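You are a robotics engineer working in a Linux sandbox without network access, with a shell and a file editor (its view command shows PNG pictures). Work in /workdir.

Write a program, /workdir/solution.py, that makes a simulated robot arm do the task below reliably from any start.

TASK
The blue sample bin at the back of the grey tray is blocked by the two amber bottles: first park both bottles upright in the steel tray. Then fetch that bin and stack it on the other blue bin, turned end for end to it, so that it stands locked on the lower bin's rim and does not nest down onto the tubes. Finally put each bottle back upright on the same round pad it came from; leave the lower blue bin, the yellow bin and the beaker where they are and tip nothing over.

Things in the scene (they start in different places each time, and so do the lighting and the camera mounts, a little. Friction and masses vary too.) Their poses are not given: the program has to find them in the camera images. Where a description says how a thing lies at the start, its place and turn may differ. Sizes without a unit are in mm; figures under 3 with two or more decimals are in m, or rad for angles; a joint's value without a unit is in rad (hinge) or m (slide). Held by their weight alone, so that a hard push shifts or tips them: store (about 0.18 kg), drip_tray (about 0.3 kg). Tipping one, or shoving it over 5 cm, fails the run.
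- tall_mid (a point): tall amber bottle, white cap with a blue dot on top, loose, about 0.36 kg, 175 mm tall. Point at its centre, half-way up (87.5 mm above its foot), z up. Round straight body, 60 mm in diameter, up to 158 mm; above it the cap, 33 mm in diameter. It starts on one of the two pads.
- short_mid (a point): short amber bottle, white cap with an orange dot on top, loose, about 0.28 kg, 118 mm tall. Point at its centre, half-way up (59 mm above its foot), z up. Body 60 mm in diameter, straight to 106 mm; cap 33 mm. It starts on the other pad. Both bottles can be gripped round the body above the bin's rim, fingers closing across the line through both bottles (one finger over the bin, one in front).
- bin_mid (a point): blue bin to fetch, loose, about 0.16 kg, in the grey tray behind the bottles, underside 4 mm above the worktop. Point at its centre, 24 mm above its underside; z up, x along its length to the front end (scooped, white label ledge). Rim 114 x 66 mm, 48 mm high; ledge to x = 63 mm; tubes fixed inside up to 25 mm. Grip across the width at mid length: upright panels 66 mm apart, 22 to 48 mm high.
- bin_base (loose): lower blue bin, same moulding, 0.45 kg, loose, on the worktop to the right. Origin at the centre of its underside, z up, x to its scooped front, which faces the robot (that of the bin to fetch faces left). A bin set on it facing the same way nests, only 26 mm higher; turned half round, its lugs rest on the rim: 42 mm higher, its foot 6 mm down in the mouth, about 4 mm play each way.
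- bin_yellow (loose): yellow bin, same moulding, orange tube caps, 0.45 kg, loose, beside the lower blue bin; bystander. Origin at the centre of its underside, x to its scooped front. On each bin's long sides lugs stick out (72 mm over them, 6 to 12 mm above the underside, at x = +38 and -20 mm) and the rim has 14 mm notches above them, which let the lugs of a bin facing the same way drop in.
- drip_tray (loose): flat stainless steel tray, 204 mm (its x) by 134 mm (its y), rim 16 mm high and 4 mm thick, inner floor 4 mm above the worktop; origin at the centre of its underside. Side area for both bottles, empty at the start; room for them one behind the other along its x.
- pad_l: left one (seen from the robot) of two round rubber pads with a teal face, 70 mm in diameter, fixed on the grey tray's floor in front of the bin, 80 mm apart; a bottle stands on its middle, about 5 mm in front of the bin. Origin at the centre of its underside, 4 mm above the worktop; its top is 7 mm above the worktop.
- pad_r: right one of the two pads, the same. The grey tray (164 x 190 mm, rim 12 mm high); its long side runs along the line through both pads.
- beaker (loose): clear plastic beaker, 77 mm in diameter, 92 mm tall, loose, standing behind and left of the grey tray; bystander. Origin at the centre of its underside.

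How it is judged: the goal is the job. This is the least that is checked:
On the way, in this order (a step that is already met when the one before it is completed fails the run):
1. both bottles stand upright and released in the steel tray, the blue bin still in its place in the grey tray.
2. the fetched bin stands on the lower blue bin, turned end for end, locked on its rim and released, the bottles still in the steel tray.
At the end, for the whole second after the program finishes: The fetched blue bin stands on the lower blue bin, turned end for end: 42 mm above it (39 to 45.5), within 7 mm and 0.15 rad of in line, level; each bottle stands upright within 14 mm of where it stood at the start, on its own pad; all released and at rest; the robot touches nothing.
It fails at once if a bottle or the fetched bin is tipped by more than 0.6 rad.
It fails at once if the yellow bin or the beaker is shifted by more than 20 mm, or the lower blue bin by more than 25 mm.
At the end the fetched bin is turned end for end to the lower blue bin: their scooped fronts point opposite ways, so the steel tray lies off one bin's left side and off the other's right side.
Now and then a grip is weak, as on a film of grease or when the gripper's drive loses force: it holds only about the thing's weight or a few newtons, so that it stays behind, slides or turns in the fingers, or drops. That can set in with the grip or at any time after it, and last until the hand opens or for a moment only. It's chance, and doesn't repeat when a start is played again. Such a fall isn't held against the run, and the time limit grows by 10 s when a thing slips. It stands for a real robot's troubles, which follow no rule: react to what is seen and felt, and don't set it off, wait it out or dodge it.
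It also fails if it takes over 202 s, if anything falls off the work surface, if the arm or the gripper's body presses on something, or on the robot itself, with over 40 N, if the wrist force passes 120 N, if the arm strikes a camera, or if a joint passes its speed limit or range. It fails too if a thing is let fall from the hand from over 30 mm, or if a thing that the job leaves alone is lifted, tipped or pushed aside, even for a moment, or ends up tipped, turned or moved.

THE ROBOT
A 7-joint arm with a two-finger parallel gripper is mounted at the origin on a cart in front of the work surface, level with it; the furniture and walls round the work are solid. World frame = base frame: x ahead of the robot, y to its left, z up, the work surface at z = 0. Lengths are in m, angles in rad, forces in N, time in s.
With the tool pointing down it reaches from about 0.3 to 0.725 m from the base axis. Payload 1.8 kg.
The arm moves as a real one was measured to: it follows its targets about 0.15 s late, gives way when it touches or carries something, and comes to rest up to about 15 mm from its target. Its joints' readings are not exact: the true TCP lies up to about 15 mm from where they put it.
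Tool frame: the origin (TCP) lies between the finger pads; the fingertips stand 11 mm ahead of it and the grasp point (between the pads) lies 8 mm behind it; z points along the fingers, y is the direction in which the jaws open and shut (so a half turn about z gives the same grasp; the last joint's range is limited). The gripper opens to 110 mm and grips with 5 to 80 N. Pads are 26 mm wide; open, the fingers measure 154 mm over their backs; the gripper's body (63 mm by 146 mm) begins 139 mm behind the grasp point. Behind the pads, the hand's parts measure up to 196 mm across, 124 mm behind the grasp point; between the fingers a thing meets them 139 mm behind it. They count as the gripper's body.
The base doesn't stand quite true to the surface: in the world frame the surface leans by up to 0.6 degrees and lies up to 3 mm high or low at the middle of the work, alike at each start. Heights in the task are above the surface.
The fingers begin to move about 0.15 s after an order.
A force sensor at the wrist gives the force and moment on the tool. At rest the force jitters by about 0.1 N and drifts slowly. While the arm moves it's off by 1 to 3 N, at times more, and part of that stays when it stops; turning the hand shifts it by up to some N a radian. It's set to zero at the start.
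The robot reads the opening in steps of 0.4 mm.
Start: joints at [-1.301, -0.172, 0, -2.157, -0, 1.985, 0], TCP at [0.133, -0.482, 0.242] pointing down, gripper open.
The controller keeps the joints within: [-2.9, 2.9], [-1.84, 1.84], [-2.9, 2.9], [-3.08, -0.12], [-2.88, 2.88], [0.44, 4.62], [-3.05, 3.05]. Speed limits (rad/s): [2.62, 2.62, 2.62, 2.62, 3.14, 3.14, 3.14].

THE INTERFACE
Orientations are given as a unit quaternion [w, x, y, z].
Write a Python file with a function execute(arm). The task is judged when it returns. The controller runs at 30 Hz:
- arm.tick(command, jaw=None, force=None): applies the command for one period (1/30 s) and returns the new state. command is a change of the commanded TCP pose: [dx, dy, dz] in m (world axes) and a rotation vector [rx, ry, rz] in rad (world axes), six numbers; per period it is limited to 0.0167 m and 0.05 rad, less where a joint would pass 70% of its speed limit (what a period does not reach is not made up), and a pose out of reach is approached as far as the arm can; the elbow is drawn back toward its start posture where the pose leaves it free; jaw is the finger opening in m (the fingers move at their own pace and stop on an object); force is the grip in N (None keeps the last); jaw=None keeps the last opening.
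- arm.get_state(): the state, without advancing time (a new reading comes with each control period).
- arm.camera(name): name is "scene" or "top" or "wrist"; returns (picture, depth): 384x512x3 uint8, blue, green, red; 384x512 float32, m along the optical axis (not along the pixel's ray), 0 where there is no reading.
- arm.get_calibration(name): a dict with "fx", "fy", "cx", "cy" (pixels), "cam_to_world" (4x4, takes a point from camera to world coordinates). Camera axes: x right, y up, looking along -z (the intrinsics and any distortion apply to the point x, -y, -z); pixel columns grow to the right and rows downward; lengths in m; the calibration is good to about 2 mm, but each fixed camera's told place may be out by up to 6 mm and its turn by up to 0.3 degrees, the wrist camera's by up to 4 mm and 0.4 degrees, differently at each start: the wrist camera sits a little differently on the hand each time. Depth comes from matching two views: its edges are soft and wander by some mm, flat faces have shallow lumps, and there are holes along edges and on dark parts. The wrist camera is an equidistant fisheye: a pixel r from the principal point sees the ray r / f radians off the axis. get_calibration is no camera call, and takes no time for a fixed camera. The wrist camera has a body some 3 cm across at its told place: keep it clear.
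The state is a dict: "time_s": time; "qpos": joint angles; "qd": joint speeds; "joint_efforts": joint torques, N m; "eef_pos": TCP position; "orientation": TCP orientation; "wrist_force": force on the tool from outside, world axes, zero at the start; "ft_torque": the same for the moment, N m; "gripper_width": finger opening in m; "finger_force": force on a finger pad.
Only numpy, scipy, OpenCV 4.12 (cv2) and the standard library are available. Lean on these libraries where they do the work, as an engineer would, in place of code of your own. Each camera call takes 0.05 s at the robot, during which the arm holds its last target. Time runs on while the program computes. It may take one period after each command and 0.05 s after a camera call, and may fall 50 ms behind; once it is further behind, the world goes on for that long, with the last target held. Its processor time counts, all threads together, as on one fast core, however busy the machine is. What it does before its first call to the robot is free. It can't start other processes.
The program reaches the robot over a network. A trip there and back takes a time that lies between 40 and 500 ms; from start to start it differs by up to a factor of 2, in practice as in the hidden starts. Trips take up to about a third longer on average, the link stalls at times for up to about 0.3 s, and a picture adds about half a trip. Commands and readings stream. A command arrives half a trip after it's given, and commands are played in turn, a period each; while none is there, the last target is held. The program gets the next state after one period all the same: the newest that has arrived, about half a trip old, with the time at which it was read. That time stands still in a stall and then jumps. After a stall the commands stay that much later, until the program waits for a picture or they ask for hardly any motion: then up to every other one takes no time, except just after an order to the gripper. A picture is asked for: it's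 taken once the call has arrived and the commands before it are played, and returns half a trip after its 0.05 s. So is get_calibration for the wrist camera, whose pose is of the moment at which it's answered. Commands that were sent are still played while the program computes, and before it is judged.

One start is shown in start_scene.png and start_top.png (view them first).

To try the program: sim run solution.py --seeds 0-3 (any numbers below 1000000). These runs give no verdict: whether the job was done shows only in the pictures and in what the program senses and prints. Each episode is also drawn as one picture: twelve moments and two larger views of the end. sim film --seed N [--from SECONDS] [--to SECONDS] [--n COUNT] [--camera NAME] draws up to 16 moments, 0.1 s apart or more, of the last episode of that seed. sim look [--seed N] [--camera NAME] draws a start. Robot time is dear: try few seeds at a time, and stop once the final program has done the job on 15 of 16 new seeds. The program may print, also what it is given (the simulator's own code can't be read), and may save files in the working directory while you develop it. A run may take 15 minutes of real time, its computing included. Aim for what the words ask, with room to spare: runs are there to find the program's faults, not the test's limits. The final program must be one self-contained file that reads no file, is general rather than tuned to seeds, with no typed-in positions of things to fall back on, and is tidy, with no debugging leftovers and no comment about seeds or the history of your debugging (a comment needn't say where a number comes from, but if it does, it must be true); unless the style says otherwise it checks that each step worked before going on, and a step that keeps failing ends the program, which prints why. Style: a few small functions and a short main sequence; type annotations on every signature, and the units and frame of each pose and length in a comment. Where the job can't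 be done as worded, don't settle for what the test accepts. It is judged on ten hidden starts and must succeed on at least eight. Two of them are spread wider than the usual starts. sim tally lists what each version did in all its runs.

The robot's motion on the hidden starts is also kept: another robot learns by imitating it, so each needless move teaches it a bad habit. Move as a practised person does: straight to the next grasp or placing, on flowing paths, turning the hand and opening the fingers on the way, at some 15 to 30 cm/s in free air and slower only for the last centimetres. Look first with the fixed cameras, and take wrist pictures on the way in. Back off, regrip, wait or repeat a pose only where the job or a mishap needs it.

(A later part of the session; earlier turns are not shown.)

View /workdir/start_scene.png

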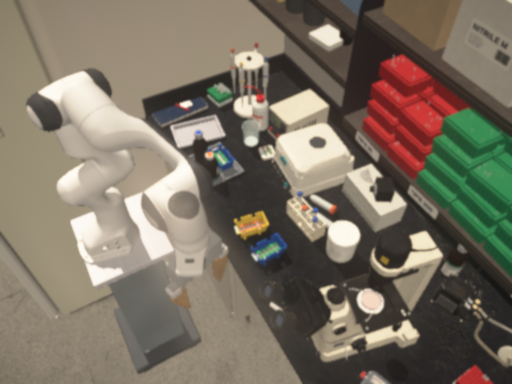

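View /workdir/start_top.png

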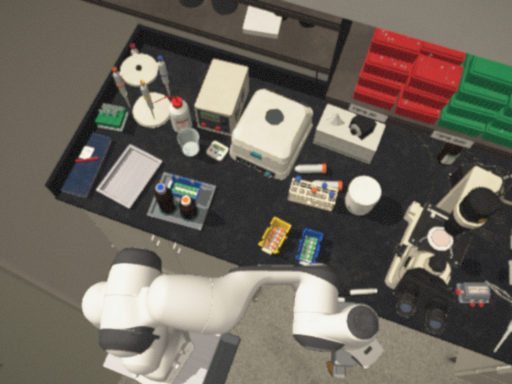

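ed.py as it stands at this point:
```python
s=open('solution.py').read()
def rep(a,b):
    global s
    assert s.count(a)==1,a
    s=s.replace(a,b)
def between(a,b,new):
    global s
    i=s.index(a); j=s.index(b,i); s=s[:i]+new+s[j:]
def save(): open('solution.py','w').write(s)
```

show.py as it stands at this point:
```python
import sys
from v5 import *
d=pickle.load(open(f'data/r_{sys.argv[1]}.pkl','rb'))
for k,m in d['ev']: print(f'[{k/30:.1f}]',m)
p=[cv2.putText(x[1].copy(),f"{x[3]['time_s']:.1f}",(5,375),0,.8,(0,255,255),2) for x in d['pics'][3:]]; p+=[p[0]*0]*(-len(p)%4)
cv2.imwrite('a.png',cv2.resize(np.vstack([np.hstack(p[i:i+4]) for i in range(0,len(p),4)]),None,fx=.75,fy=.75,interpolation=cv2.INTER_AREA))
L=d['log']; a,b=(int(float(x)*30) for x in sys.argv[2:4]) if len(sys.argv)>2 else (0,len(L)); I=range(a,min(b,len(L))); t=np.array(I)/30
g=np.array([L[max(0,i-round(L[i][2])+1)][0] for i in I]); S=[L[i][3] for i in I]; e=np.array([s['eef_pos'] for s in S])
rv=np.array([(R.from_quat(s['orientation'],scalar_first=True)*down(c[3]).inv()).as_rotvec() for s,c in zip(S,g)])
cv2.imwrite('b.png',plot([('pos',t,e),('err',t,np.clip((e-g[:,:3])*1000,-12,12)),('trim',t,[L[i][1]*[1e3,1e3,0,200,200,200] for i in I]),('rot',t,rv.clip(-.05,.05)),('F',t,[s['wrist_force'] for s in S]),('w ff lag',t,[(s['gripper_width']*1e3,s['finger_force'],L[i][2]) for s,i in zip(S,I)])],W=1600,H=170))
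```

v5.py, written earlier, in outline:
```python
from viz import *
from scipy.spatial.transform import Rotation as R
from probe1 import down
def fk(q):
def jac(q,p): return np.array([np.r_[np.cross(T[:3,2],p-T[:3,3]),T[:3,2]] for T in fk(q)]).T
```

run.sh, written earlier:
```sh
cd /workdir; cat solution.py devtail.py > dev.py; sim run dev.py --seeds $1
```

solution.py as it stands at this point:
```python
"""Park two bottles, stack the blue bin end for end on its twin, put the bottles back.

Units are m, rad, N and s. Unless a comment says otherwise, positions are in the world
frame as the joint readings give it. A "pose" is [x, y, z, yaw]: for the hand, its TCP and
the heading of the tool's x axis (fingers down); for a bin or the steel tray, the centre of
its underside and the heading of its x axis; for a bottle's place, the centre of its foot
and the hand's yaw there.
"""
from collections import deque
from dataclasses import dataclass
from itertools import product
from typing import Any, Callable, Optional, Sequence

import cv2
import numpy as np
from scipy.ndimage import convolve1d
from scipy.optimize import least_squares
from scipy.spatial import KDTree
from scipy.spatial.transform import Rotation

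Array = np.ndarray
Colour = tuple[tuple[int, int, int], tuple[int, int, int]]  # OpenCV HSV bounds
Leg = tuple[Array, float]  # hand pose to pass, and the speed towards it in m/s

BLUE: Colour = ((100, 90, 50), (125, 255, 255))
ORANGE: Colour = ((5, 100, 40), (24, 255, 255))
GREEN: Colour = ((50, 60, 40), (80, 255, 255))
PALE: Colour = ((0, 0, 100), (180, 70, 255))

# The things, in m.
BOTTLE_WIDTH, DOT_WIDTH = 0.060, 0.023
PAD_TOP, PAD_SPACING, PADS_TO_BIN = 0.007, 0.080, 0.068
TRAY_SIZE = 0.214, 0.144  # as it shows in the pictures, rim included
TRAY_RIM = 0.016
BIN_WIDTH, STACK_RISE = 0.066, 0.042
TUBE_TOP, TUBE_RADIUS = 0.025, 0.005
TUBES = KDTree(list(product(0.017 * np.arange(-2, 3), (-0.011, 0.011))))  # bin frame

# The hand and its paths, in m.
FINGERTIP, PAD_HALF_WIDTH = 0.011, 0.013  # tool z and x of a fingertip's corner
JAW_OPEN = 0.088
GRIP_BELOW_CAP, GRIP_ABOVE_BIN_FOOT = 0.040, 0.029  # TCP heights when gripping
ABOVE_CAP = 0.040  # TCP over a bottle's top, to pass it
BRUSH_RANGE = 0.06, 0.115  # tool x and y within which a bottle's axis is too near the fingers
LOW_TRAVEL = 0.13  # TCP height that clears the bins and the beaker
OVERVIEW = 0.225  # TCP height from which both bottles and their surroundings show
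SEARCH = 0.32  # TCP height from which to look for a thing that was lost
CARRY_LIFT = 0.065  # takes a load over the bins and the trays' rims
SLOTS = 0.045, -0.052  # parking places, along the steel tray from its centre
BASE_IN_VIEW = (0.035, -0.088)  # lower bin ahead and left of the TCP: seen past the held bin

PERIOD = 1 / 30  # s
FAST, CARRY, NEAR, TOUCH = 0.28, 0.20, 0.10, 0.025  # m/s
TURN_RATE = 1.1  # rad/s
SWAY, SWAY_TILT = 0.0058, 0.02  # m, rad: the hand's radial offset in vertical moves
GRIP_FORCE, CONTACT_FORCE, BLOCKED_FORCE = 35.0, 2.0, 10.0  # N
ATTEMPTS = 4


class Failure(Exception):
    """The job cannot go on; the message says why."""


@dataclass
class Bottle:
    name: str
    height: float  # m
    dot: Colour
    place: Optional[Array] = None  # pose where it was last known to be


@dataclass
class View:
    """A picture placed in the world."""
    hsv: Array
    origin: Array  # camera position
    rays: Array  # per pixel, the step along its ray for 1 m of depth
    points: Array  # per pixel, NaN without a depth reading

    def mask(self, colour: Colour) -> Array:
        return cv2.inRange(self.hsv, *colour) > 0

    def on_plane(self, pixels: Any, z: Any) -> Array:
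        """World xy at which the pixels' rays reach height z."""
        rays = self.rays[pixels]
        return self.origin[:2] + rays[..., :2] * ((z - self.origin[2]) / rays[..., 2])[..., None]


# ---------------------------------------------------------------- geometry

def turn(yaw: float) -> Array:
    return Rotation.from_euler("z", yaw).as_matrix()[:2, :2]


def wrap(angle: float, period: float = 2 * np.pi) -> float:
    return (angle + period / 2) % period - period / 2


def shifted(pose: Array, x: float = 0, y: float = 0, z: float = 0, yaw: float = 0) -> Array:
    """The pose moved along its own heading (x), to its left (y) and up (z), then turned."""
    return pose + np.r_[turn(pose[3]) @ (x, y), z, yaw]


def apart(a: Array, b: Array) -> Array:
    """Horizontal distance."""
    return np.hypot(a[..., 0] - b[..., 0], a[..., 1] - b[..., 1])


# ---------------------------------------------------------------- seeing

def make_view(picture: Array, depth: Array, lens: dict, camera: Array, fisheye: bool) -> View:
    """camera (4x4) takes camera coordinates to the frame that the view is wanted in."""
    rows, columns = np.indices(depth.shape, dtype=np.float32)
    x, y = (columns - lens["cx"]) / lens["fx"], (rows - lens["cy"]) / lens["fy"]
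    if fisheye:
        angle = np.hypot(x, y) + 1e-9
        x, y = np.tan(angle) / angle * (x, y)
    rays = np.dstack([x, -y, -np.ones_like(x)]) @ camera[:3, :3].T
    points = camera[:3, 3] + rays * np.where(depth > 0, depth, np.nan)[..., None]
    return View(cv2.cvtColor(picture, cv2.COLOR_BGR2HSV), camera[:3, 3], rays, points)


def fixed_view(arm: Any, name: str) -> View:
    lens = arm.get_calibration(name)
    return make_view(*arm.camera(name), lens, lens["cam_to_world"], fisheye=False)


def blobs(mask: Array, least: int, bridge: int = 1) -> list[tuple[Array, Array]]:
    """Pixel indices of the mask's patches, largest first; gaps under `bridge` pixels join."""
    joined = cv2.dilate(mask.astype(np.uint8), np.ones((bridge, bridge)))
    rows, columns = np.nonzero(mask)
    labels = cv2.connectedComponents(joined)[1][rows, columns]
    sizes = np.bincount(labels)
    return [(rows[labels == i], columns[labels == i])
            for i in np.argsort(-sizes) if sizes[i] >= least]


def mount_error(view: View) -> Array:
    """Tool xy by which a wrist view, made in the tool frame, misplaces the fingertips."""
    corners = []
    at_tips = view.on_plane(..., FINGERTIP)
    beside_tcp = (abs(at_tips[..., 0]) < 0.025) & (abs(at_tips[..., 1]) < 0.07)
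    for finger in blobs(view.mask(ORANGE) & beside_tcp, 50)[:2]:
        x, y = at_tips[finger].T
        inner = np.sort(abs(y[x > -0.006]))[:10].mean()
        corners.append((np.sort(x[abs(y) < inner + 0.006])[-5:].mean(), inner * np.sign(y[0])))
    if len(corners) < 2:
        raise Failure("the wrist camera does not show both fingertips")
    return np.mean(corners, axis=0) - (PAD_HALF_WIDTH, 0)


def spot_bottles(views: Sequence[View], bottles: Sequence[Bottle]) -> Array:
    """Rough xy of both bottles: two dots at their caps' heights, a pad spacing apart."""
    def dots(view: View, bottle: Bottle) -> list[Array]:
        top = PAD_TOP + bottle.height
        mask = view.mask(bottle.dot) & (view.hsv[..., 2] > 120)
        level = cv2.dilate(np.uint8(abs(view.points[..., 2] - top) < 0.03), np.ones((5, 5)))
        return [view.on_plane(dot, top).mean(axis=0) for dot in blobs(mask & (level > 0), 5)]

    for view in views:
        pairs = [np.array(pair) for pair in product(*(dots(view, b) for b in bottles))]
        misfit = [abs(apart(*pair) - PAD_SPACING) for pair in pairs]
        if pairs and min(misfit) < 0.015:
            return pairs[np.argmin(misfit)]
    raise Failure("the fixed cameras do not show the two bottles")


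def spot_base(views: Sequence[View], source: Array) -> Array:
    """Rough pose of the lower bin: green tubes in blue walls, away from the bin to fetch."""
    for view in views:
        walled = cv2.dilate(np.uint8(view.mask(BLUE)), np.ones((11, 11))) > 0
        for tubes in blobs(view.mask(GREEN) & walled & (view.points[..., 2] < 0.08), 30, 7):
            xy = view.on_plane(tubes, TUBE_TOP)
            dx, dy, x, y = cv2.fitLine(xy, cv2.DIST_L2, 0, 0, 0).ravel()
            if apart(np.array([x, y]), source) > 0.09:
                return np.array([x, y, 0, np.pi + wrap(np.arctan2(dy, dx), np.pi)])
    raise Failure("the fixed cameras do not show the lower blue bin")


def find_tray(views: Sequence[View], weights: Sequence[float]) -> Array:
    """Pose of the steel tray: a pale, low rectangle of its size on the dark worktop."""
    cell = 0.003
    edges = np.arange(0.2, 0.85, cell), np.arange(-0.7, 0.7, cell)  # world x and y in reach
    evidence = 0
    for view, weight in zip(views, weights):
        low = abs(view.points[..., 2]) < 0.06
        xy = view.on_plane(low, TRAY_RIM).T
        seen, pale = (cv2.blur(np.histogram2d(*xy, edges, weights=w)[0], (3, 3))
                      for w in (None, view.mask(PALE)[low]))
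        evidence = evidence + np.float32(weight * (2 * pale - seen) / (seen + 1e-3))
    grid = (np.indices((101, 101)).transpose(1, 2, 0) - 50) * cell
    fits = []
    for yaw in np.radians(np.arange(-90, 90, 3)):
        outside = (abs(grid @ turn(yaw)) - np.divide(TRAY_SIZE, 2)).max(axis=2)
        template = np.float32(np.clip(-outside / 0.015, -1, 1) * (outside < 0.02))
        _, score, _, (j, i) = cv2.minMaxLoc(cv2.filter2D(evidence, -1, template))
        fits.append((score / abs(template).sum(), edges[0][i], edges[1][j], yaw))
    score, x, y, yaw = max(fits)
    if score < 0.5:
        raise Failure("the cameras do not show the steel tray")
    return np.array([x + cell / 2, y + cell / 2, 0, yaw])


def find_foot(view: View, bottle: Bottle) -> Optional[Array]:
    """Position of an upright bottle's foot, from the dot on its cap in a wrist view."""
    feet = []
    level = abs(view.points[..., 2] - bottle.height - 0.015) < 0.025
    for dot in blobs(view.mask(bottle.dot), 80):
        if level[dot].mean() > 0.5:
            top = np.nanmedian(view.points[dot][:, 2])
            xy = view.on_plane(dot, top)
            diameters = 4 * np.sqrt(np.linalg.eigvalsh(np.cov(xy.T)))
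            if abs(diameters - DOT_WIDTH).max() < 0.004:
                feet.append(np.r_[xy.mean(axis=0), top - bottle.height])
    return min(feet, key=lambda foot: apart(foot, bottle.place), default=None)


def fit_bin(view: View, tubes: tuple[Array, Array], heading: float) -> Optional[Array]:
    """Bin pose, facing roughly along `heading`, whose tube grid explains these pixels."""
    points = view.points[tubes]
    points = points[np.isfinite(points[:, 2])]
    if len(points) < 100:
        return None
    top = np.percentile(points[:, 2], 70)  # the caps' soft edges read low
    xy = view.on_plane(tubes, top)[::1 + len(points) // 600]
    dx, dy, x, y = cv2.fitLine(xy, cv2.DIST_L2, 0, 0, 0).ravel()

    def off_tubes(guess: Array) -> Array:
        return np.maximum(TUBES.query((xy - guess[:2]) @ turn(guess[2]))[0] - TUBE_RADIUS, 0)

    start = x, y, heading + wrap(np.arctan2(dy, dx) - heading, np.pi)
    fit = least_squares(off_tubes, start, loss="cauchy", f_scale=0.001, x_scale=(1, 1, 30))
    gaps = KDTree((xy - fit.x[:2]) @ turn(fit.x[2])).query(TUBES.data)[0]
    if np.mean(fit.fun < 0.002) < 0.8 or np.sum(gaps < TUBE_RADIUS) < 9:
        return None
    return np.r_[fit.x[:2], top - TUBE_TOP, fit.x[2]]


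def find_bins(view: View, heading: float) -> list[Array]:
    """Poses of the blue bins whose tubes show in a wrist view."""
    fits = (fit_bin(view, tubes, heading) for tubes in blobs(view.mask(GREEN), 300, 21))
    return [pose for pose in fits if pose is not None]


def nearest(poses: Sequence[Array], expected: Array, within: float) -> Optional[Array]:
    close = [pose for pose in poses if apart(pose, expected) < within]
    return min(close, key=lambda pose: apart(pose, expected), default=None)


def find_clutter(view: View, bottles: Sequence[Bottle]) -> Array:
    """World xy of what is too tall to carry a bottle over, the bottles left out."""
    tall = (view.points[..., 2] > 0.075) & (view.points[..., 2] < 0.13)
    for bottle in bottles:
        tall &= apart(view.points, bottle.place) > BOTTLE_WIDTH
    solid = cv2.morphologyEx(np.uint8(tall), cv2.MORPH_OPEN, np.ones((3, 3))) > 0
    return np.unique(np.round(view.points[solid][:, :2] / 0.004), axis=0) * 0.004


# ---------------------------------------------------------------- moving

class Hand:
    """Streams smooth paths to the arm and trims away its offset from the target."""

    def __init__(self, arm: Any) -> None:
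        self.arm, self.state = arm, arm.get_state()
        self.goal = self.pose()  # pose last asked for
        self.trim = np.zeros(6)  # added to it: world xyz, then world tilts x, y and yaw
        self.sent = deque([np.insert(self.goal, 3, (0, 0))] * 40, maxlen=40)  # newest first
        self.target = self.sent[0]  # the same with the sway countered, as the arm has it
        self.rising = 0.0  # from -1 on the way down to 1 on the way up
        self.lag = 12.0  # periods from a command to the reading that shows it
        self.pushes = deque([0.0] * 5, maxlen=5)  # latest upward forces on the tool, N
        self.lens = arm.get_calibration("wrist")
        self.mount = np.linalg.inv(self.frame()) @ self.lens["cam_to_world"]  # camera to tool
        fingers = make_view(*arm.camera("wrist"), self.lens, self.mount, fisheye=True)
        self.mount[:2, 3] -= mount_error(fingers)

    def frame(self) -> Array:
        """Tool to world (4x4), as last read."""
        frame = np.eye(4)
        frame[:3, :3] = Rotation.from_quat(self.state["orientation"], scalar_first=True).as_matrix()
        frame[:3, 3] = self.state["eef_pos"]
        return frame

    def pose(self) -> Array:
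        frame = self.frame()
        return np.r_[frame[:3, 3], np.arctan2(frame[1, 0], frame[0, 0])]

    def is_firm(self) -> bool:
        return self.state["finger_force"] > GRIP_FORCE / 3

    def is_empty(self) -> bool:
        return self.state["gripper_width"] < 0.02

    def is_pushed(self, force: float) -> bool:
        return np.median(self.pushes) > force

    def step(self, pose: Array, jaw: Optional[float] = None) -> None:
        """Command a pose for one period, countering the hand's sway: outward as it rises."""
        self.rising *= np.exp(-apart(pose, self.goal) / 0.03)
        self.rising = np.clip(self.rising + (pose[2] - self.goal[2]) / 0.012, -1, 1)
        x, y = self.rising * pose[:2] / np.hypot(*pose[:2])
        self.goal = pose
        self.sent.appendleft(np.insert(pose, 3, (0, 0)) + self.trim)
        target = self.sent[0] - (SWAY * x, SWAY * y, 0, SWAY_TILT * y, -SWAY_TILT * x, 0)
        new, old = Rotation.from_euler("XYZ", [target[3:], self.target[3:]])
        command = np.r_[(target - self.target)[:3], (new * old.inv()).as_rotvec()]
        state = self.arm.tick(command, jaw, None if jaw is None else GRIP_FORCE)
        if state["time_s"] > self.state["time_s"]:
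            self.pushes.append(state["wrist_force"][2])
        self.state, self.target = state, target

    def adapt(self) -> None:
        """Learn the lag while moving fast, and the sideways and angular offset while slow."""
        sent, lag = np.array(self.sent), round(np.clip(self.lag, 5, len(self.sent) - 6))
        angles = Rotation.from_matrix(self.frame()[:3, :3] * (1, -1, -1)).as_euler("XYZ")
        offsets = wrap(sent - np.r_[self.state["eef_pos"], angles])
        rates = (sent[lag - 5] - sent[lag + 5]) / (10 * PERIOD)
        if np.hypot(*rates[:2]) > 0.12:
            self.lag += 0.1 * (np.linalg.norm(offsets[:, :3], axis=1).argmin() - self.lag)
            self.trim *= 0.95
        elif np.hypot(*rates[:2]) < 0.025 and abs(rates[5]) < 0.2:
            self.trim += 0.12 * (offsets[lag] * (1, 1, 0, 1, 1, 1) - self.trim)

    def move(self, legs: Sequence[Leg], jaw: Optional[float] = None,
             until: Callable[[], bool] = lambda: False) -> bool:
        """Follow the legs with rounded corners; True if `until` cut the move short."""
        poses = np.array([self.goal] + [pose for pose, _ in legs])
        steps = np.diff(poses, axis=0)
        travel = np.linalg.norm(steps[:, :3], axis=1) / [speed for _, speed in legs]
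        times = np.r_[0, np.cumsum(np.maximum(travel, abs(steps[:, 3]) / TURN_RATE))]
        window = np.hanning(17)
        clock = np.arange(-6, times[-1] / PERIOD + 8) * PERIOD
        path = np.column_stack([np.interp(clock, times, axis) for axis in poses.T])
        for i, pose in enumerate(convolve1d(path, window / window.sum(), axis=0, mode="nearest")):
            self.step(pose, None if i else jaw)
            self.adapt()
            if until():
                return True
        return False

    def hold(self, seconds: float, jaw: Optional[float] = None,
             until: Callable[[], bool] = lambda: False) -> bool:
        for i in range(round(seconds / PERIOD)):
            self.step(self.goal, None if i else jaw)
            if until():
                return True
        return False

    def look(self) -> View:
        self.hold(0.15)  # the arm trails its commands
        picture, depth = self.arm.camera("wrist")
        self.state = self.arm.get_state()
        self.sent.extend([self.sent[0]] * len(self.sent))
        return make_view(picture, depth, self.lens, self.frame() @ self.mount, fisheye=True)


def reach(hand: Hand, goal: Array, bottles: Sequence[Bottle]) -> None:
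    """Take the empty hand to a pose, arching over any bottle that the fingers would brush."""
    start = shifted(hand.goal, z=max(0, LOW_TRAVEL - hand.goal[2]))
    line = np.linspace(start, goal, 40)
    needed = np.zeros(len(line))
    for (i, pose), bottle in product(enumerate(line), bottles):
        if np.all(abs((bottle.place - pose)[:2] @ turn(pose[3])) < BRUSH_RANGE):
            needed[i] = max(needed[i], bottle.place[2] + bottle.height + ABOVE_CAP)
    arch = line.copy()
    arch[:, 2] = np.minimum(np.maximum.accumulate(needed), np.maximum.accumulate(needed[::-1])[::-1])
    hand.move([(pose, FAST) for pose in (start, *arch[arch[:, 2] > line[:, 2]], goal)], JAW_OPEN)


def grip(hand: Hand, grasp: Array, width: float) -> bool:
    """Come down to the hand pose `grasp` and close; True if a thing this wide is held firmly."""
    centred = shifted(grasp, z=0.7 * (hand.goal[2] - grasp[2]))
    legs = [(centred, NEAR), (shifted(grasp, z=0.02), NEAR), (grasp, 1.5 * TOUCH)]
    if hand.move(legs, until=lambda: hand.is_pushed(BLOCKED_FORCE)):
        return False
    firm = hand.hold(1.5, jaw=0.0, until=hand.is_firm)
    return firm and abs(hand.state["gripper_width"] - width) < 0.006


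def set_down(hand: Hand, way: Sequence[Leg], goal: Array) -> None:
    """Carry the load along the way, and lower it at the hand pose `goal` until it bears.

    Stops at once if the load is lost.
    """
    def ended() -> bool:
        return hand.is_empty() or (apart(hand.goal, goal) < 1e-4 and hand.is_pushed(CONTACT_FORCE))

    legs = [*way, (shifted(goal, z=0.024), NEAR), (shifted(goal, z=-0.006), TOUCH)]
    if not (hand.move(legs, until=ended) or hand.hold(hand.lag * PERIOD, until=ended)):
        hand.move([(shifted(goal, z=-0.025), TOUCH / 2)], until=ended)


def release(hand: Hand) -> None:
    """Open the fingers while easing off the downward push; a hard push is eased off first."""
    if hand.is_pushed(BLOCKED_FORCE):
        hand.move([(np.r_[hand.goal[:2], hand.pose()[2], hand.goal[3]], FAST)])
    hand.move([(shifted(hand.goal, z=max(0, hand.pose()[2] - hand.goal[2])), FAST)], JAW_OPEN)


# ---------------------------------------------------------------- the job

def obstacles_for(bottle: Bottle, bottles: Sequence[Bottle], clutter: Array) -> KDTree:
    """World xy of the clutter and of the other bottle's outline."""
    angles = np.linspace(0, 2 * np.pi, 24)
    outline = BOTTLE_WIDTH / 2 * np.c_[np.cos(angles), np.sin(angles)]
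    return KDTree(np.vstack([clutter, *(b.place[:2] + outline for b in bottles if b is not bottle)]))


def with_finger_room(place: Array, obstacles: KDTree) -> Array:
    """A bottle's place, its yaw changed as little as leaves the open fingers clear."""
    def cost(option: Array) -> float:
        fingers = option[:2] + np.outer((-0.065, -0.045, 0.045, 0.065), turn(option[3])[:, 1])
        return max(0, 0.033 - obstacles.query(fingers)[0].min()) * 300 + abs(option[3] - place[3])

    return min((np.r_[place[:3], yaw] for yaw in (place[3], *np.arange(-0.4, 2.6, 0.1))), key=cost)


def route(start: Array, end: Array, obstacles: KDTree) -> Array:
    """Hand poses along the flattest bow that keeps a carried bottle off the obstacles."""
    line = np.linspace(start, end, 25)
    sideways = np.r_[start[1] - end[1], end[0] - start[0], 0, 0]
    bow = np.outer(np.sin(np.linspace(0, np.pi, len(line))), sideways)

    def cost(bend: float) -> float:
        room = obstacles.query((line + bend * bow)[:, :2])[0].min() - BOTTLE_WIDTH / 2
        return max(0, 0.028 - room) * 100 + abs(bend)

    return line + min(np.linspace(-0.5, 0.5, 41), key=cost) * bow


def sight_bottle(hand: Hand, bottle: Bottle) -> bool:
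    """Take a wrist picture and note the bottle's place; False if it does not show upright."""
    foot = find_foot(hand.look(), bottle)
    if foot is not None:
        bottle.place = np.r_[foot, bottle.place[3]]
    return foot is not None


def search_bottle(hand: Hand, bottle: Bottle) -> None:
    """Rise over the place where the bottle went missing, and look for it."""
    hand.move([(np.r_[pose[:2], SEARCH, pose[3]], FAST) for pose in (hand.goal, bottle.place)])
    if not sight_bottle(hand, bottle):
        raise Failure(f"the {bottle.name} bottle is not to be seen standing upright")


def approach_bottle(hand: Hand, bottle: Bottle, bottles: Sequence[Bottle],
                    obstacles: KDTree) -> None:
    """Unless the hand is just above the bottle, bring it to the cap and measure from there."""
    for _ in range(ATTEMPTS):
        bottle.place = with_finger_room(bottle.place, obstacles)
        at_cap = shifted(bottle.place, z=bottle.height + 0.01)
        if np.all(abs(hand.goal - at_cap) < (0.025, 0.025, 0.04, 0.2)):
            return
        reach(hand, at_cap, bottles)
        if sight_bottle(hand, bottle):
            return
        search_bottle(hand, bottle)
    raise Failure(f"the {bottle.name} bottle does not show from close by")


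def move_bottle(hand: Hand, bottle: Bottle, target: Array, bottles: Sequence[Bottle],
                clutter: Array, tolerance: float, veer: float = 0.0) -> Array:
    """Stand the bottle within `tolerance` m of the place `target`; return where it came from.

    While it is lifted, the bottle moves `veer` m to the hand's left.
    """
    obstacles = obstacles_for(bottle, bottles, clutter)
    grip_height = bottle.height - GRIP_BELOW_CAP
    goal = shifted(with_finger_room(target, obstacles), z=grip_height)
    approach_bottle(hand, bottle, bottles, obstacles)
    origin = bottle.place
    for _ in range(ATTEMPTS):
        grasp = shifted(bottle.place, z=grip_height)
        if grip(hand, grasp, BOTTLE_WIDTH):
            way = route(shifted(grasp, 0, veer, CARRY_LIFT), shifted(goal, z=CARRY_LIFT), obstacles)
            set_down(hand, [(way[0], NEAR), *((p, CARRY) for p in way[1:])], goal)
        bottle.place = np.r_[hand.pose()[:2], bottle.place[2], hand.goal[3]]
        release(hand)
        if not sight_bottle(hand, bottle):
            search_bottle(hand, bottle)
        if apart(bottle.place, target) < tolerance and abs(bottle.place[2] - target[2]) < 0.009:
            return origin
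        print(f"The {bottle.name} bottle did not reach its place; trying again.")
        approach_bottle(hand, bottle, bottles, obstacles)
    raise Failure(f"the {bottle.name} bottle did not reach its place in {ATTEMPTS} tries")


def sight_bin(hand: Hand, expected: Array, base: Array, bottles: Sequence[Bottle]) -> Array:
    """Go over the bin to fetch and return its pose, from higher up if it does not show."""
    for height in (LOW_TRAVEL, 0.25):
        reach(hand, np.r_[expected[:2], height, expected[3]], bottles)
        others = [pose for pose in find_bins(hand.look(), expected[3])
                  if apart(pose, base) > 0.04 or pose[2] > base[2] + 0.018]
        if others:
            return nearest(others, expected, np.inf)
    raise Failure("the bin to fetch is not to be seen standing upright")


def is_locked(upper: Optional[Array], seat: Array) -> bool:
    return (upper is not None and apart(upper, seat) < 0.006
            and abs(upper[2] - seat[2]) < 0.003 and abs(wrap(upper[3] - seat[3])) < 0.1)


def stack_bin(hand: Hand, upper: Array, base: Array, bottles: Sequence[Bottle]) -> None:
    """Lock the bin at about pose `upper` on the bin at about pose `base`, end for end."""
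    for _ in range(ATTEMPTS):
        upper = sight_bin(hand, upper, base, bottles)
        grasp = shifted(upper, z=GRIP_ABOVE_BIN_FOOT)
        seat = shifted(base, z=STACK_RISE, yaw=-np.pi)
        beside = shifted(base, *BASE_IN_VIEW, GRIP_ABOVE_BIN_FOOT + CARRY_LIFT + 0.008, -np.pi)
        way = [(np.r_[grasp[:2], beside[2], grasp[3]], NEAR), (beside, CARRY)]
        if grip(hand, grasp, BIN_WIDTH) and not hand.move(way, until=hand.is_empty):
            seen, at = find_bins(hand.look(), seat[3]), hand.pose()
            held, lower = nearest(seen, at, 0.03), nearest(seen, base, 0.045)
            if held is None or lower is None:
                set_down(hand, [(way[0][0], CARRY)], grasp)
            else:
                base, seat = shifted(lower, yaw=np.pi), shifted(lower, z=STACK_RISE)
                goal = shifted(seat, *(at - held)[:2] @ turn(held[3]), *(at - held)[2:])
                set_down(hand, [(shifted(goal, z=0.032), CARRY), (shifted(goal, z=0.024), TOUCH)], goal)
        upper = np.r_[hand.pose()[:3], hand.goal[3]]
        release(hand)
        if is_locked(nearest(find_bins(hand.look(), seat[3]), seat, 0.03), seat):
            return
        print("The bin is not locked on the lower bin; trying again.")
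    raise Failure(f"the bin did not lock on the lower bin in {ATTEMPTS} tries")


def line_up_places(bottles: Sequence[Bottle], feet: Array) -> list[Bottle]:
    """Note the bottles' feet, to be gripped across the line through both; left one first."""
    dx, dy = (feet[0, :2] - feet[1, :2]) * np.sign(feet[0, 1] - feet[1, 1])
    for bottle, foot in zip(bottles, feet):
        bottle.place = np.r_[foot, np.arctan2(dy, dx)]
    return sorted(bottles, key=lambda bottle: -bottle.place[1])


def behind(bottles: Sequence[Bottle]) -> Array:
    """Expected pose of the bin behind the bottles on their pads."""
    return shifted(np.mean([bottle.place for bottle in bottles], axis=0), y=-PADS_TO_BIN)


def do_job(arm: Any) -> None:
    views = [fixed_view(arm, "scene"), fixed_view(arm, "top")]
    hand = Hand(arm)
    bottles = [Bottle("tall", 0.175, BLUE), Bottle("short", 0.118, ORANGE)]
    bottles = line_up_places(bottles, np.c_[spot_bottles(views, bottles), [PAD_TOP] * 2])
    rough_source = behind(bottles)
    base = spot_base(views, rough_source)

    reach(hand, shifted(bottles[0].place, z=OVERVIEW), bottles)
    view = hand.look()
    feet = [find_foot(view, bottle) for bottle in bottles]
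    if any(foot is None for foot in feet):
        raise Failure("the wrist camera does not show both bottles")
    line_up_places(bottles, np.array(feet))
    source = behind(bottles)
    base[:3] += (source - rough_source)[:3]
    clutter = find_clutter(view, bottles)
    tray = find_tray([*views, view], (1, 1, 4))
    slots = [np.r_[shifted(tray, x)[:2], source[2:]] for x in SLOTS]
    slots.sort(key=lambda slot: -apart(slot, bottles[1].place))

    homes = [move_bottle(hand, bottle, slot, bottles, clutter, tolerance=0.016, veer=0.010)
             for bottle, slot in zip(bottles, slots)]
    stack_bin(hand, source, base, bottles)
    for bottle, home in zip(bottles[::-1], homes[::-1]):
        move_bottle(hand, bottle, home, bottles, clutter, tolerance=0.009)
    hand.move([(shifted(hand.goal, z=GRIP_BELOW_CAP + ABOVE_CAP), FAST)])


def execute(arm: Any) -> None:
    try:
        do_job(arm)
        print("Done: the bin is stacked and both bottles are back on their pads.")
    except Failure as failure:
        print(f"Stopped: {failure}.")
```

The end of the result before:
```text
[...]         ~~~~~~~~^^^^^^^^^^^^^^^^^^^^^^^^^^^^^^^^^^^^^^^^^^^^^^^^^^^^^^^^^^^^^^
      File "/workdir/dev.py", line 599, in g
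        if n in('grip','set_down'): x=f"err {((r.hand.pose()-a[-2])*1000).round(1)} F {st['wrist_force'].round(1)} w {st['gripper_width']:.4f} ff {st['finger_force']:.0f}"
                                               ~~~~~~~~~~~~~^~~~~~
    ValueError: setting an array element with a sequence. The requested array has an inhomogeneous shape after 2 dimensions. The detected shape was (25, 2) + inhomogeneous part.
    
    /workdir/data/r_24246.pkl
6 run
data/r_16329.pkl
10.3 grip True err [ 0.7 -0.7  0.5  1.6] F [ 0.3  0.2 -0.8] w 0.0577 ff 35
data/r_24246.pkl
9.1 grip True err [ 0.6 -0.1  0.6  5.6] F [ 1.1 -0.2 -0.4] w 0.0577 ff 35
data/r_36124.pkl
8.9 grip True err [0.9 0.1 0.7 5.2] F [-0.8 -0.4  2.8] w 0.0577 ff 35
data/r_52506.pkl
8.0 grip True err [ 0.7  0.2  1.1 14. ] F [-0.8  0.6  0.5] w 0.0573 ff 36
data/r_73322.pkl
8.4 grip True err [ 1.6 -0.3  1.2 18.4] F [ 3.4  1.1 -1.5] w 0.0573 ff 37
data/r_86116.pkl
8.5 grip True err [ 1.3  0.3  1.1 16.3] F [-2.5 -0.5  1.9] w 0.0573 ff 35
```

```bash
cd /workdir; sed -i "s/a\[-2\]/a[1 if n=='grip' else 2]/" devtail.py; python3 - <<'E'
from ed import *
between("def stack_bin(","def line_up_places(",'''def sight_both_bins(hand: Hand, base: Array) -> Optional[tuple[Array, Array]]:
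    """Carry the bin to beside the lower one; return both their poses from one picture."""
    height = GRIP_ABOVE_BIN_FOOT + BIN_LIFT
    for spread in (1.0, 1.35):
        beside = shifted(base, *np.multiply(BESIDE_BASE, spread), height, -np.pi)
        legs = [(np.r_[hand.goal[:2], beside[2], hand.goal[3]], NEAR), (beside, CARRY)]
        if hand.move(legs, until=hand.is_empty):
            return None
        seen = find_bins(hand.look(), beside[3])
        held, lower = nearest(seen, beside, 0.03), nearest(seen, base, 0.045)
        if held is not None and lower is not None and not hand.is_empty():
            return held, shifted(lower, yaw=np.pi)
    return None


def seat_on(base: Array) -> Array:
    """Pose of a bin that is locked on the bin at pose `base`."""
    return shifted(base, z=STACK_RISE, yaw=-np.pi)


def stack_bin(hand: Hand, upper: Array, base: Array, bottles: Sequence[Bottle]) -> None:
    """Lock the bin at about pose `upper` on the bin at about pose `base`, end for end."""
    for _ in range(ATTEMPTS):
        grasp = shifted(sight_bin(hand, upper, base, bottles), z=GRIP_ABOVE_BIN_FOOT)
        gripped = grip(hand, grasp, BIN_WIDTH)
        if gripped and (both := sight_both_bins(hand, base)):
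            held, base = both
            offset = hand.pose() - held
            goal = shifted(seat_on(base), *offset[:2] @ turn(held[3]), *offset[2:])
            set_down(hand, [(shifted(goal, z=BIN_LIFT - STACK_RISE), CARRY)], goal, 0.03)
        elif gripped and not hand.is_empty():
            set_down(hand, [(shifted(grasp, z=BIN_LIFT), CARRY)], grasp, BIN_LIFT)
        upper = np.r_[hand.pose()[:3], hand.goal[3]]
        release(hand)
        if any(is_locked(pose, base) for pose in find_bins(hand.look(), upper[3])):
            return
        print("The bin is not locked on the lower bin; trying again.")
    raise Failure(f"the bin did not lock on the lower bin in {ATTEMPTS} tries")


''')
between("def is_locked(","def sight_both_bins(","")
rep("def stack_bin(",'''def is_locked(upper: Array, base: Array) -> bool:
    x, y, z, yaw = upper - seat_on(base)
    return np.hypot(x, y) < 0.006 and abs(z) < 0.003 and abs(wrap(yaw)) < 0.1


def stack_bin(''')
rep("BASE_IN_VIEW = (0.035, -0.088)  # lower bin ahead and left of the TCP: seen past the held bin","BESIDE_BASE = 0.035, -0.088  # TCP xy in the lower bin's frame, to see it past the held bin")
rep("CARRY_LIFT = 0.065  # takes a load over the bins and the trays' rims","BOTTLE_LIFT, BIN_LIFT = 0.065, 0.073  # carrying heights, over the bins and the trays' rims")
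rep("shifted(grasp, 0, veer, CARRY_LIFT), shifted(goal, z=CARRY_LIFT)","shifted(grasp, 0, veer, BOTTLE_LIFT), shifted(goal, z=BOTTLE_LIFT)")
rep("way: Sequence[Leg], goal: Array) -> None:","way: Sequence[Leg], goal: Array, slow: float = 0.024) -> None:")
rep("    Stops at once if","    The last `slow` m are taken slowly. Stops at once if")
rep("(shifted(goal, z=0.024), NEAR)","(shifted(goal, z=slow), NEAR)")
save()
E
sed -i 's/(a\[0\]-a\[1\])/(a[0]-seat_on(a[1]))/' devtail.py
cat > evs.sh <<'E'
for f in "$@"; do python3 -c "
import pickle,sys
print('$f');[print(m) for k,m in pickle.load(open('$f','rb'))['ev'] if 'grip' in m or 'set_down' in m]"; done
E
rm data/r_*; bash run.sh 8-10 | grep -v drawn; bash evs.sh data/r_*
```

```text
seed 8: ran (60.41 s, 0.28 s of it while the program computed)
  peaks (forces smoothed over 0.04 s; joint_speed as a share of its limit): {'wrist_N': 9.47, 'joint_speed': 0.33}
  printed:
    13.9 move_bottle  tall off [-0.8  6.6  0.5  0. ]
    24.7 move_bottle  short off [   1.9    5.5   -1.5 -480.5]
    36.8 is_locked True [ 0.9 -2.4 -0.8  2. ]
    47.8 move_bottle  short off [ 0.1 -3.2 -0.4  0. ]
    58.0 move_bottle  tall off [-0.6  1.2 -0.4  0. ]
    Done: the bin is stacked and both bottles are back on their pads.
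    /workdir/data/r_73322.pkl
seed 9: ran (59.58 s, 0.28 s of it while the program computed)
  peaks (forces smoothed over 0.04 s; joint_speed as a share of its limit): {'wrist_N': 9.94, 'joint_speed': 0.43}
  printed:
    13.7 move_bottle  tall off [ 0.3  5.7 -1.2  0. ]
    24.2 move_bottle  short off [   1.4    4.9   -3.4 -623.8]
    36.4 is_locked True [ 0.9 -1.  -1.2 -3.6]
    47.2 move_bottle  short off [ 1.3 -3.6 -0.2  0. ]
    56.9 move_bottle  tall off [-1.4  0.6 -1.2  0. ]
    Done: the bin is stacked and both bottles are back on their pads.
    /workdir/data/r_86116.pkl
seed 10: ran (71.89 s, 0.26 s of it while the program computed)
  peaks (forces smoothed over 0.04 s; joint_speed as a share of its limit): {'wrist_N': 9.13, 'joint_speed': 0.27}
  printed:
    14.7 move_bottle  short off [ 3.3  2.5 -0.9  0. ]
    25.3 move_bottle  tall off [ -1.    4.4   0.3 743. ]
    37.9 is_locked True [  0.9  -1.4  -0.7 -12. ]
    49.7 move_bottle  tall off [-0.2  4.1 -0.4  0. ]
    The short bottle did not reach its place; trying again.
    69.5 move_bottle  short off [-0.6  1.7 -1.1  0. ]
    Done: the bin is stacked and both bottles are back on their pads.
    /workdir/data/r_36124.pkl
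3 run
data/r_36124.pkl
8.9 grip True err [0.9 0.1 0.7 5.2] F [-0.9 -0.3  2.8] w 0.0577 ff 35
13.4 set_down None err [ 2.   1.6  0.5 -0. ] F [-0.5 -0.2  2.9] w 0.0577 ff 35
19.6 grip True err [ 0.9 -0.8  1.1  1.4] F [-0.7 -0.4  2.1] w 0.0573 ff 35
24.2 set_down None err [ 1.   1.5  1.6 -0.5] F [-1.  -0.4  3.7] w 0.0573 ff 35
30.6 grip True err [ 0.8  0.3  0.4 -4.3] F [ 0.7 -0.5 -0.1] w 0.0640 ff 35
36.7 set_down None err [-0.5 -1.1 -0.8 -1. ] F [-1.3 -0.9  3.4] w 0.0640 ff 35
43.7 grip True err [ 2.6 -1.5 -0.3  3.5] F [ 2.1  0.6 -2. ] w 0.0573 ff 35
48.4 set_down None err [ 0.3 -0.2  1.5  1.7] F [-1.5  0.4  3.9] w 0.0573 ff 35
54.7 grip True err [1.3 0.6 0.5 1.7] F [-0.2  0.7 -0.8] w 0.0577 ff 35
58.9 set_down None err [ 0.7 -1.5  2.1  1.4] F [-1.1 -0.8  4.4] w 0.0577 ff 35
65.7 grip True err [ 0.6 -0.1  0.6  3.5] F [ 0.6 -0.3  1.3] w 0.0577 ff 35
68.4 set_down None err [0.7 0.3 0.6 8.2] F [-1.1 -1.1  3.5] w 0.0577 ff 35
data/r_73322.pkl
8.4 grip True err [ 1.6 -0.3  1.3 18.4] F [ 2.7  1.2 -1.7] w 0.0573 ff 37
12.5 set_down None err [0.6 1.5 2.  2.9] F [-0.2  1.2  4.5] w 0.0573 ff 35
18.9 grip True err [ 1.3 -2.   0.9  3.6] F [2.5 1.5 0.2] w 0.0577 ff 35
23.4 set_down None err [ 0.6  1.6 -0.1  0.8] F [0.4 0.8 3.5] w 0.0577 ff 35
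29.7 grip True err [ 2.3 -0.   0.4 -1.7] F [0.9 1.1 0.9] w 0.0640 ff 35
35.5 set_down None err [ 0.  -2.4 -0.9  4.2] F [-0.1 -0.3  4.1] w 0.0636 ff 35
42.0 grip True err [1.  0.6 1.  0.4] F [0.7 1.  1.6] w 0.0570 ff 35
46.5 set_down None err [ 1.1 -2.4  2.   3.7] F [0.4 0.9 4.9] w 0.0570 ff 35
52.5 grip True err [ 0.6 -0.2  0.4 -0.8] F [2.8 1.4 0.4] w 0.0570 ff 35
56.6 set_down None err [ 0.4  1.   1.7 -1.2] F [0.1 2.3 3.4] w 0.0570 ff 35
data/r_86116.pkl
8.6 grip True err [ 1.3  0.3  1.1 16.3] F [-2.6  0.   1.7] w 0.0573 ff 35
12.4 set_down None err [0.9 1.9 1.  5.1] F [-2.6  0.   4. ] w 0.0573 ff 35
18.5 grip True err [ 2.  -3.1  0.8  6. ] F [-2.3 -0.1  1.4] w 0.0577 ff 35
22.9 set_down None err [ 0.9  0.9 -1.9 -2. ] F [-1.7  0.1  2.7] w 0.0577 ff 35
28.8 grip True err [ 2.5  0.3 -0.1 -0.3] F [-1.2 -0.2  1.8] w 0.0640 ff 35
35.1 set_down None err [-0.1 -0.7 -1.3 -1.2] F [-1.2  0.1  2.2] w 0.0640 ff 35
41.9 grip True err [ 1.1  1.   1.1 11.1] F [-0.3  0.4 -0.7] w 0.0577 ff 35
45.9 set_down None err [ 1.1 -1.5  2.8  2.2] F [-2.5  0.6  5.3] w 0.0577 ff 35
51.9 grip True err [ 0.8  0.   0.4 -0.4] F [-1.4  0.5 -0.1] w 0.0573 ff 35
55.6 set_down None err [-0.3  0.9  3.  -2.1] F [-2.9  0.2  3.2] w 0.0573 ff 35
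```

```bash
cd /workdir; python3 show.py 36124 39 70 | tail -14
```

View /workdir/a.png

```text
[36.8] 43.7 grip True err [ 2.6 -1.5 -0.3  3.5] F [ 2.1  0.6 -2. ] w 0.0573 ff 35
[41.6] 48.4 set_down None err [ 0.3 -0.2  1.5  1.7] F [-1.5  0.4  3.9] w 0.0573 ff 35
[42.2] 49.7 find_foot [ 0.4556 -0.0197  0.0116] rel [-0.6  7.1]
[42.2] 49.7 move_bottle  tall off [-0.2  4.1 -0.4  0. ]
[44.7] 52.9 find_foot [0.4411 0.363  0.0155] rel [ 3.7 -3.2]
[46.6] 54.7 grip True err [1.3 0.6 0.5 1.7] F [-0.2  0.7 -0.8] w 0.0577 ff 35
[50.8] 58.9 set_down None err [ 0.7 -1.5  2.1  1.4] F [-1.1 -0.8  4.4] w 0.0577 ff 35
[51.5] 60.1 find_foot None 
[52.9] 62.0 find_foot [0.4614 0.0466 0.0091] rel [ 2.2 -9.8]
[54.2] 63.8 find_foot [0.4652 0.0543 0.0131] rel [0.8 7.2]
[56.1] 65.7 grip True err [ 0.6 -0.1  0.6  3.5] F [ 0.6 -0.3  1.3] w 0.0577 ff 35
[58.8] 68.4 set_down None err [0.7 0.3 0.6 8.2] F [-1.1 -1.1  3.5] w 0.0577 ff 35
[59.4] 69.5 find_foot [0.4634 0.0595 0.0121] rel [-0.5  1.3]
[59.4] 69.5 move_bottle  short off [-0.6  1.7 -1.1  0. ]
```

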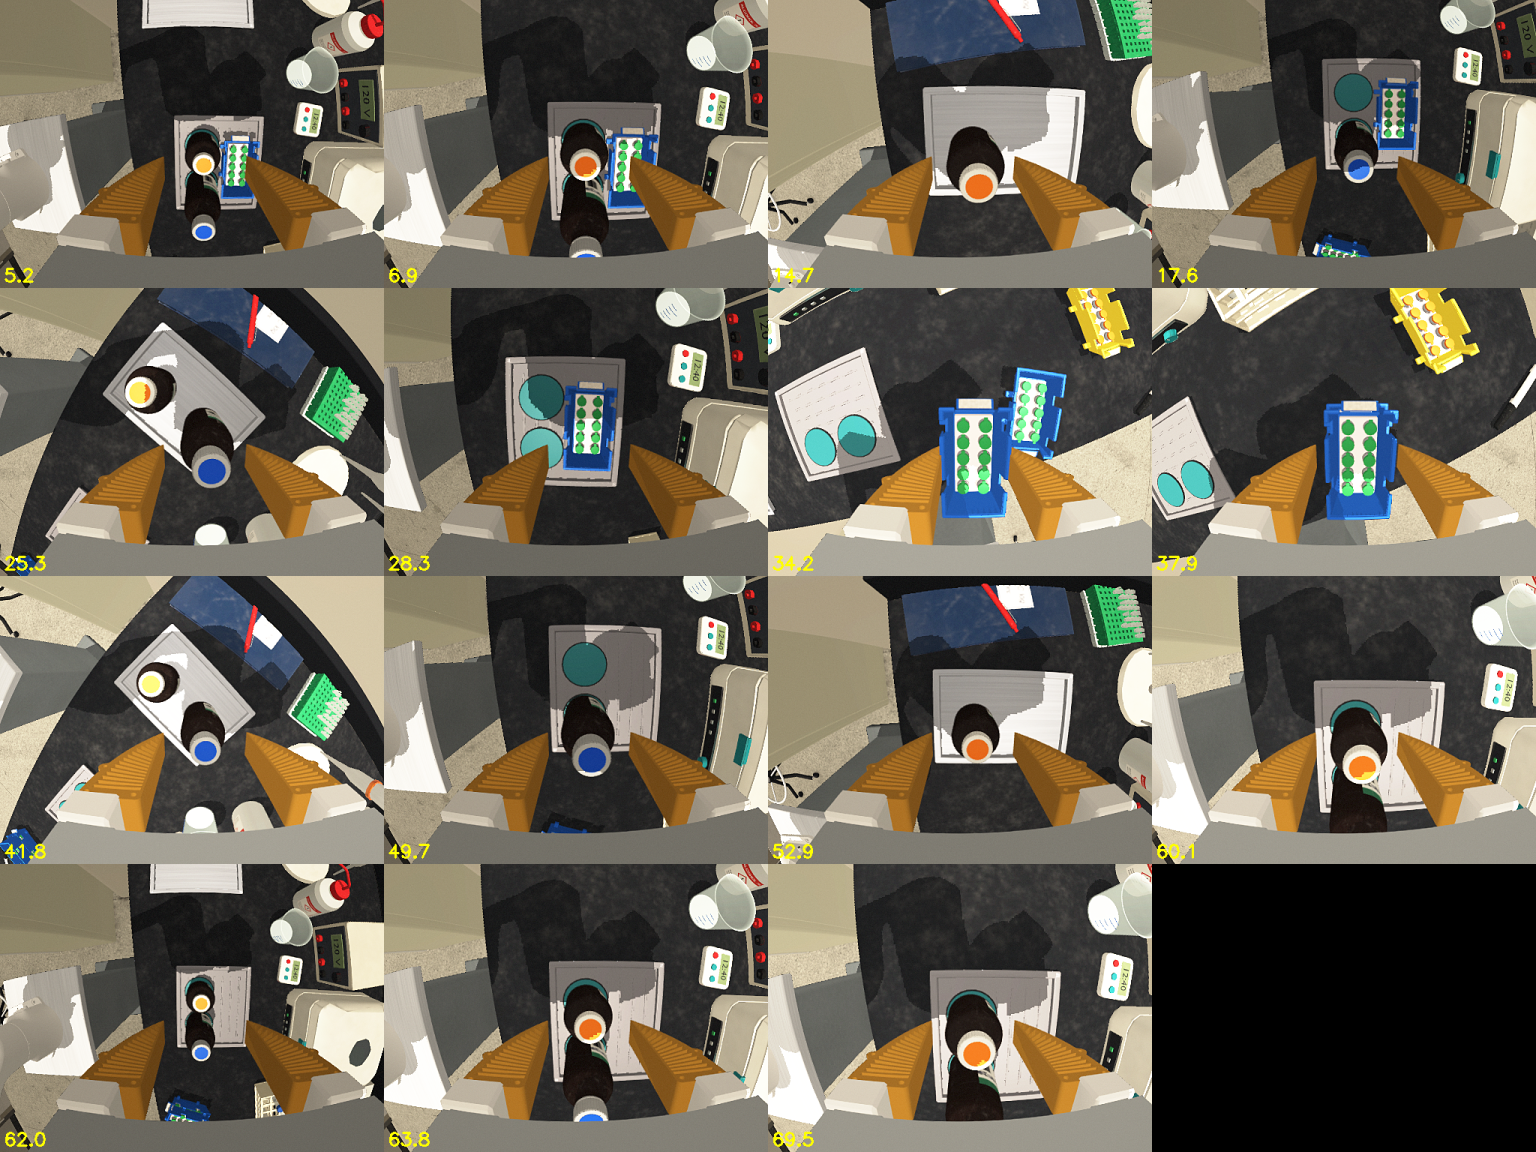

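```bash
cd /workdir; cat > t5.py <<'E'
import solution as S
from v5 import *
for f in sorted(glob.glob('data/r_*')):
    d=pickle.load(open(f,'rb')); G=[];T=[];B={.175:[],.118:[]}
    for n,im,dep,st,k in d['pics'][3:]:
        C=pose(st)@d['mount']; v=S.make_view(im,dep,d['cal']['wrist'],C,True); cal=dict(d['cal']['wrist'],cam_to_world=C)
        for b in S.find_bins(v,1):
            uv=project(np.c_[S.TUBES.data@S.turn(b[3]).T+b[:2],[b[2]+.025]*10],cal,True).round().astype(int).clip(0,(511,383)); G+=[np.c_[v.hsv[uv[:,1],uv[:,0]],im[uv[:,1],uv[:,0]]]]
        for h in B:
            m=cv2.erode(np.uint8((abs(v.points[...,2]-h-.013)<.005)&~(v.hsv[...,2]<40)),np.ones((17,17)))>0; B[h]+=[np.c_[v.hsv[m],im[m]]]
    G=np.vstack(G); print(f,'green',G.min(0),G.max(0),G[np.argsort(G[:,3])[[0,len(G)//2,-2,-1]]].tolist())
    for h in B:
        x=np.vstack(B[h]); x=x[x[:,1]>55]; print('  ',h,np.percentile(x[:,:3],[.5,5,50,95,99.5],axis=0).T.round().tolist())
E
python3 t5.py
```

```text
data/r_36124.pkl green [ 64 112 106  45 106  30] [ 69 183 254 175 254 142] [[66, 183, 107, 45, 107, 30], [65, 165, 202, 94, 202, 71], [68, 112, 254, 173, 254, 142], [69, 113, 254, 175, 254, 141]]
   0.175 [[108.0, 108.0, 111.0, 112.0, 112.0], [179.0, 182.0, 214.0, 224.0, 240.0], [136.0, 143.0, 165.0, 239.0, 248.0]]
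   0.118 [[10.0, 11.0, 12.0, 29.0, 30.0], [122.0, 127.0, 223.0, 230.0, 238.0], [216.0, 218.0, 237.0, 255.0, 255.0]]
data/r_73322.pkl green [ 61 153  92  38  92  24] [ 72 189 255 128 255  98] [[66, 188, 92, 38, 92, 24], [65, 178, 191, 81, 191, 58], [66, 157, 243, 122, 243, 93], [66, 153, 245, 128, 245, 98]]
   0.175 [[15.0, 16.0, 111.0, 112.0, 113.0], [56.0, 201.0, 218.0, 237.0, 255.0], [83.0, 101.0, 117.0, 164.0, 241.0]]
   0.118 [[9.0, 10.0, 10.0, 17.0, 23.0], [88.0, 211.0, 230.0, 238.0, 255.0], [193.0, 195.0, 205.0, 243.0, 254.0]]
data/r_86116.pkl green [ 64 132 135  66 135  50] [ 68 173 244 143 244 116] [[65, 162, 137, 66, 137, 50], [67, 151, 232, 125, 232, 95], [66, 132, 241, 143, 241, 116], [68, 137, 239, 143, 239, 111]]
   0.175 [[16.0, 16.0, 17.0, 109.0, 113.0], [171.0, 193.0, 198.0, 206.0, 220.0], [139.0, 143.0, 153.0, 248.0, 252.0]]
   0.118 [[10.0, 10.0, 10.0, 11.0, 14.0], [90.0, 201.0, 211.0, 220.0, 228.0], [195.0, 199.0, 204.0, 218.0, 220.0]]
```

```bash
cd /workdir; python3 - <<'E'
from ed import *
rep("GREEN: Colour","CYAN: Colour = ((85, 50, 240), (105, 255, 255))  # overexposed blue\nYELLOW: Colour = ((24, 50, 240), (35, 255, 255))  # overexposed orange\nGREEN: Colour")
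rep("    dot: Colour\n","    dot: tuple[Colour, Colour]  # on its cap, in shade and in glare\n")
rep("""colour: Colour) -> Array:
        return cv2.inRange(self.hsv, *colour) > 0""","""*colours: Colour) -> Array:
        return np.any([cv2.inRange(self.hsv, *colour) for colour in colours], axis=0)""")
rep("view.mask(bottle.dot) &","view.mask(*bottle.dot) &")
rep("view.mask(bottle.dot),","view.mask(*bottle.dot),")
rep('0.175, BLUE), Bottle("short", 0.118, ORANGE)','0.175, (BLUE, CYAN)), Bottle("short", 0.118, (ORANGE, YELLOW))')
rep("""            search_bottle(hand, bottle)
        if apart""","""            search_bottle(hand, bottle)
            approach_bottle(hand, bottle, bottles, obstacles)
        if apart""")
save()
E
cat > fault.py <<'E'

FAULTS={1:'stay',4:'stay',5:'drop',7:'drop'}
_t=Rec.tick
def tick(s,c,jaw=None,force=None):
    if not hasattr(s,'n'): s.n=0; s.mode=None
    if jaw==0.0:
        s.n+=1; s.mode=FAULTS.get(s.n); s.p0=s.hand.goal.copy(); s.k=0; s.w=.0675 if s.p0[2]<.07 else .0615
        if s.mode=='stay': jaw=s.w; print('inject stay')
    elif jaw: s.mode=None
    if s.mode=='stay' and s.hand.goal[2]-s.p0[2]>.042: jaw=0.0; s.mode=None
    if s.mode=='drop' and apart(s.hand.goal,s.p0)>.13:
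        s.k+=1
        if s.k==1: jaw=s.w; print('inject drop',s.hand.state['time_s'])
        if s.k==7: jaw=0.0; s.mode=None
    st=_t(s,c,jaw,force)
    if s.mode=='stay' and st['gripper_width']<s.w+.002: st=dict(st,finger_force=35)
    return st
Rec.tick=tick
E
cat solution.py devtail.py fault.py > devf.py; rm data/r_*; sim run devf.py --seeds 10-11
```

```text
seed 10: ran (55.08 s, 0.33 s of it while the program computed)
  peaks (forces smoothed over 0.04 s; joint_speed as a share of its limit): {'wrist_N': 24.1, 'joint_speed': 0.27}
  printed:
    inject stay
    13.6 move_bottle  short off [-1.8  1.2 -1.1  0. ]
    24.1 move_bottle  tall off [ -0.5   3.9   0.3 742.7]
    36.6 is_locked True [ 1.  -1.6 -0.8 -1.9]
    inject stay
    The tall bottle did not reach its place; trying again.
    inject drop 49.6917
    Stopped: the tall bottle is not to be seen standing upright.
    /workdir/data/r_36124.pkl
seed 11: ran (51.76 s, 0.32 s of it while the program computed)
  peaks (forces smoothed over 0.04 s; joint_speed as a share of its limit): {'wrist_N': 23.3, 'joint_speed': 0.37}
  printed:
    inject stay
    11.9 move_bottle  tall off [-0.3 15.1 -1.3  0. ]
    21.7 move_bottle  short off [  -0.1    1.6   -2.7 -545.8]
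    33.5 is_locked True [  0.5  -0.8  -1.  -17. ]
    inject stay
    The short bottle did not reach its place; trying again.
    inject drop 46.3667
    Stopped: the short bottle is not to be seen standing upright.
    /workdir/data/r_52506.pkl
seed 10 drawn, picture: /workdir/pics/film_30_10.png
seed 11 drawn, picture: /workdir/pics/film_30_11.png
2 run
```

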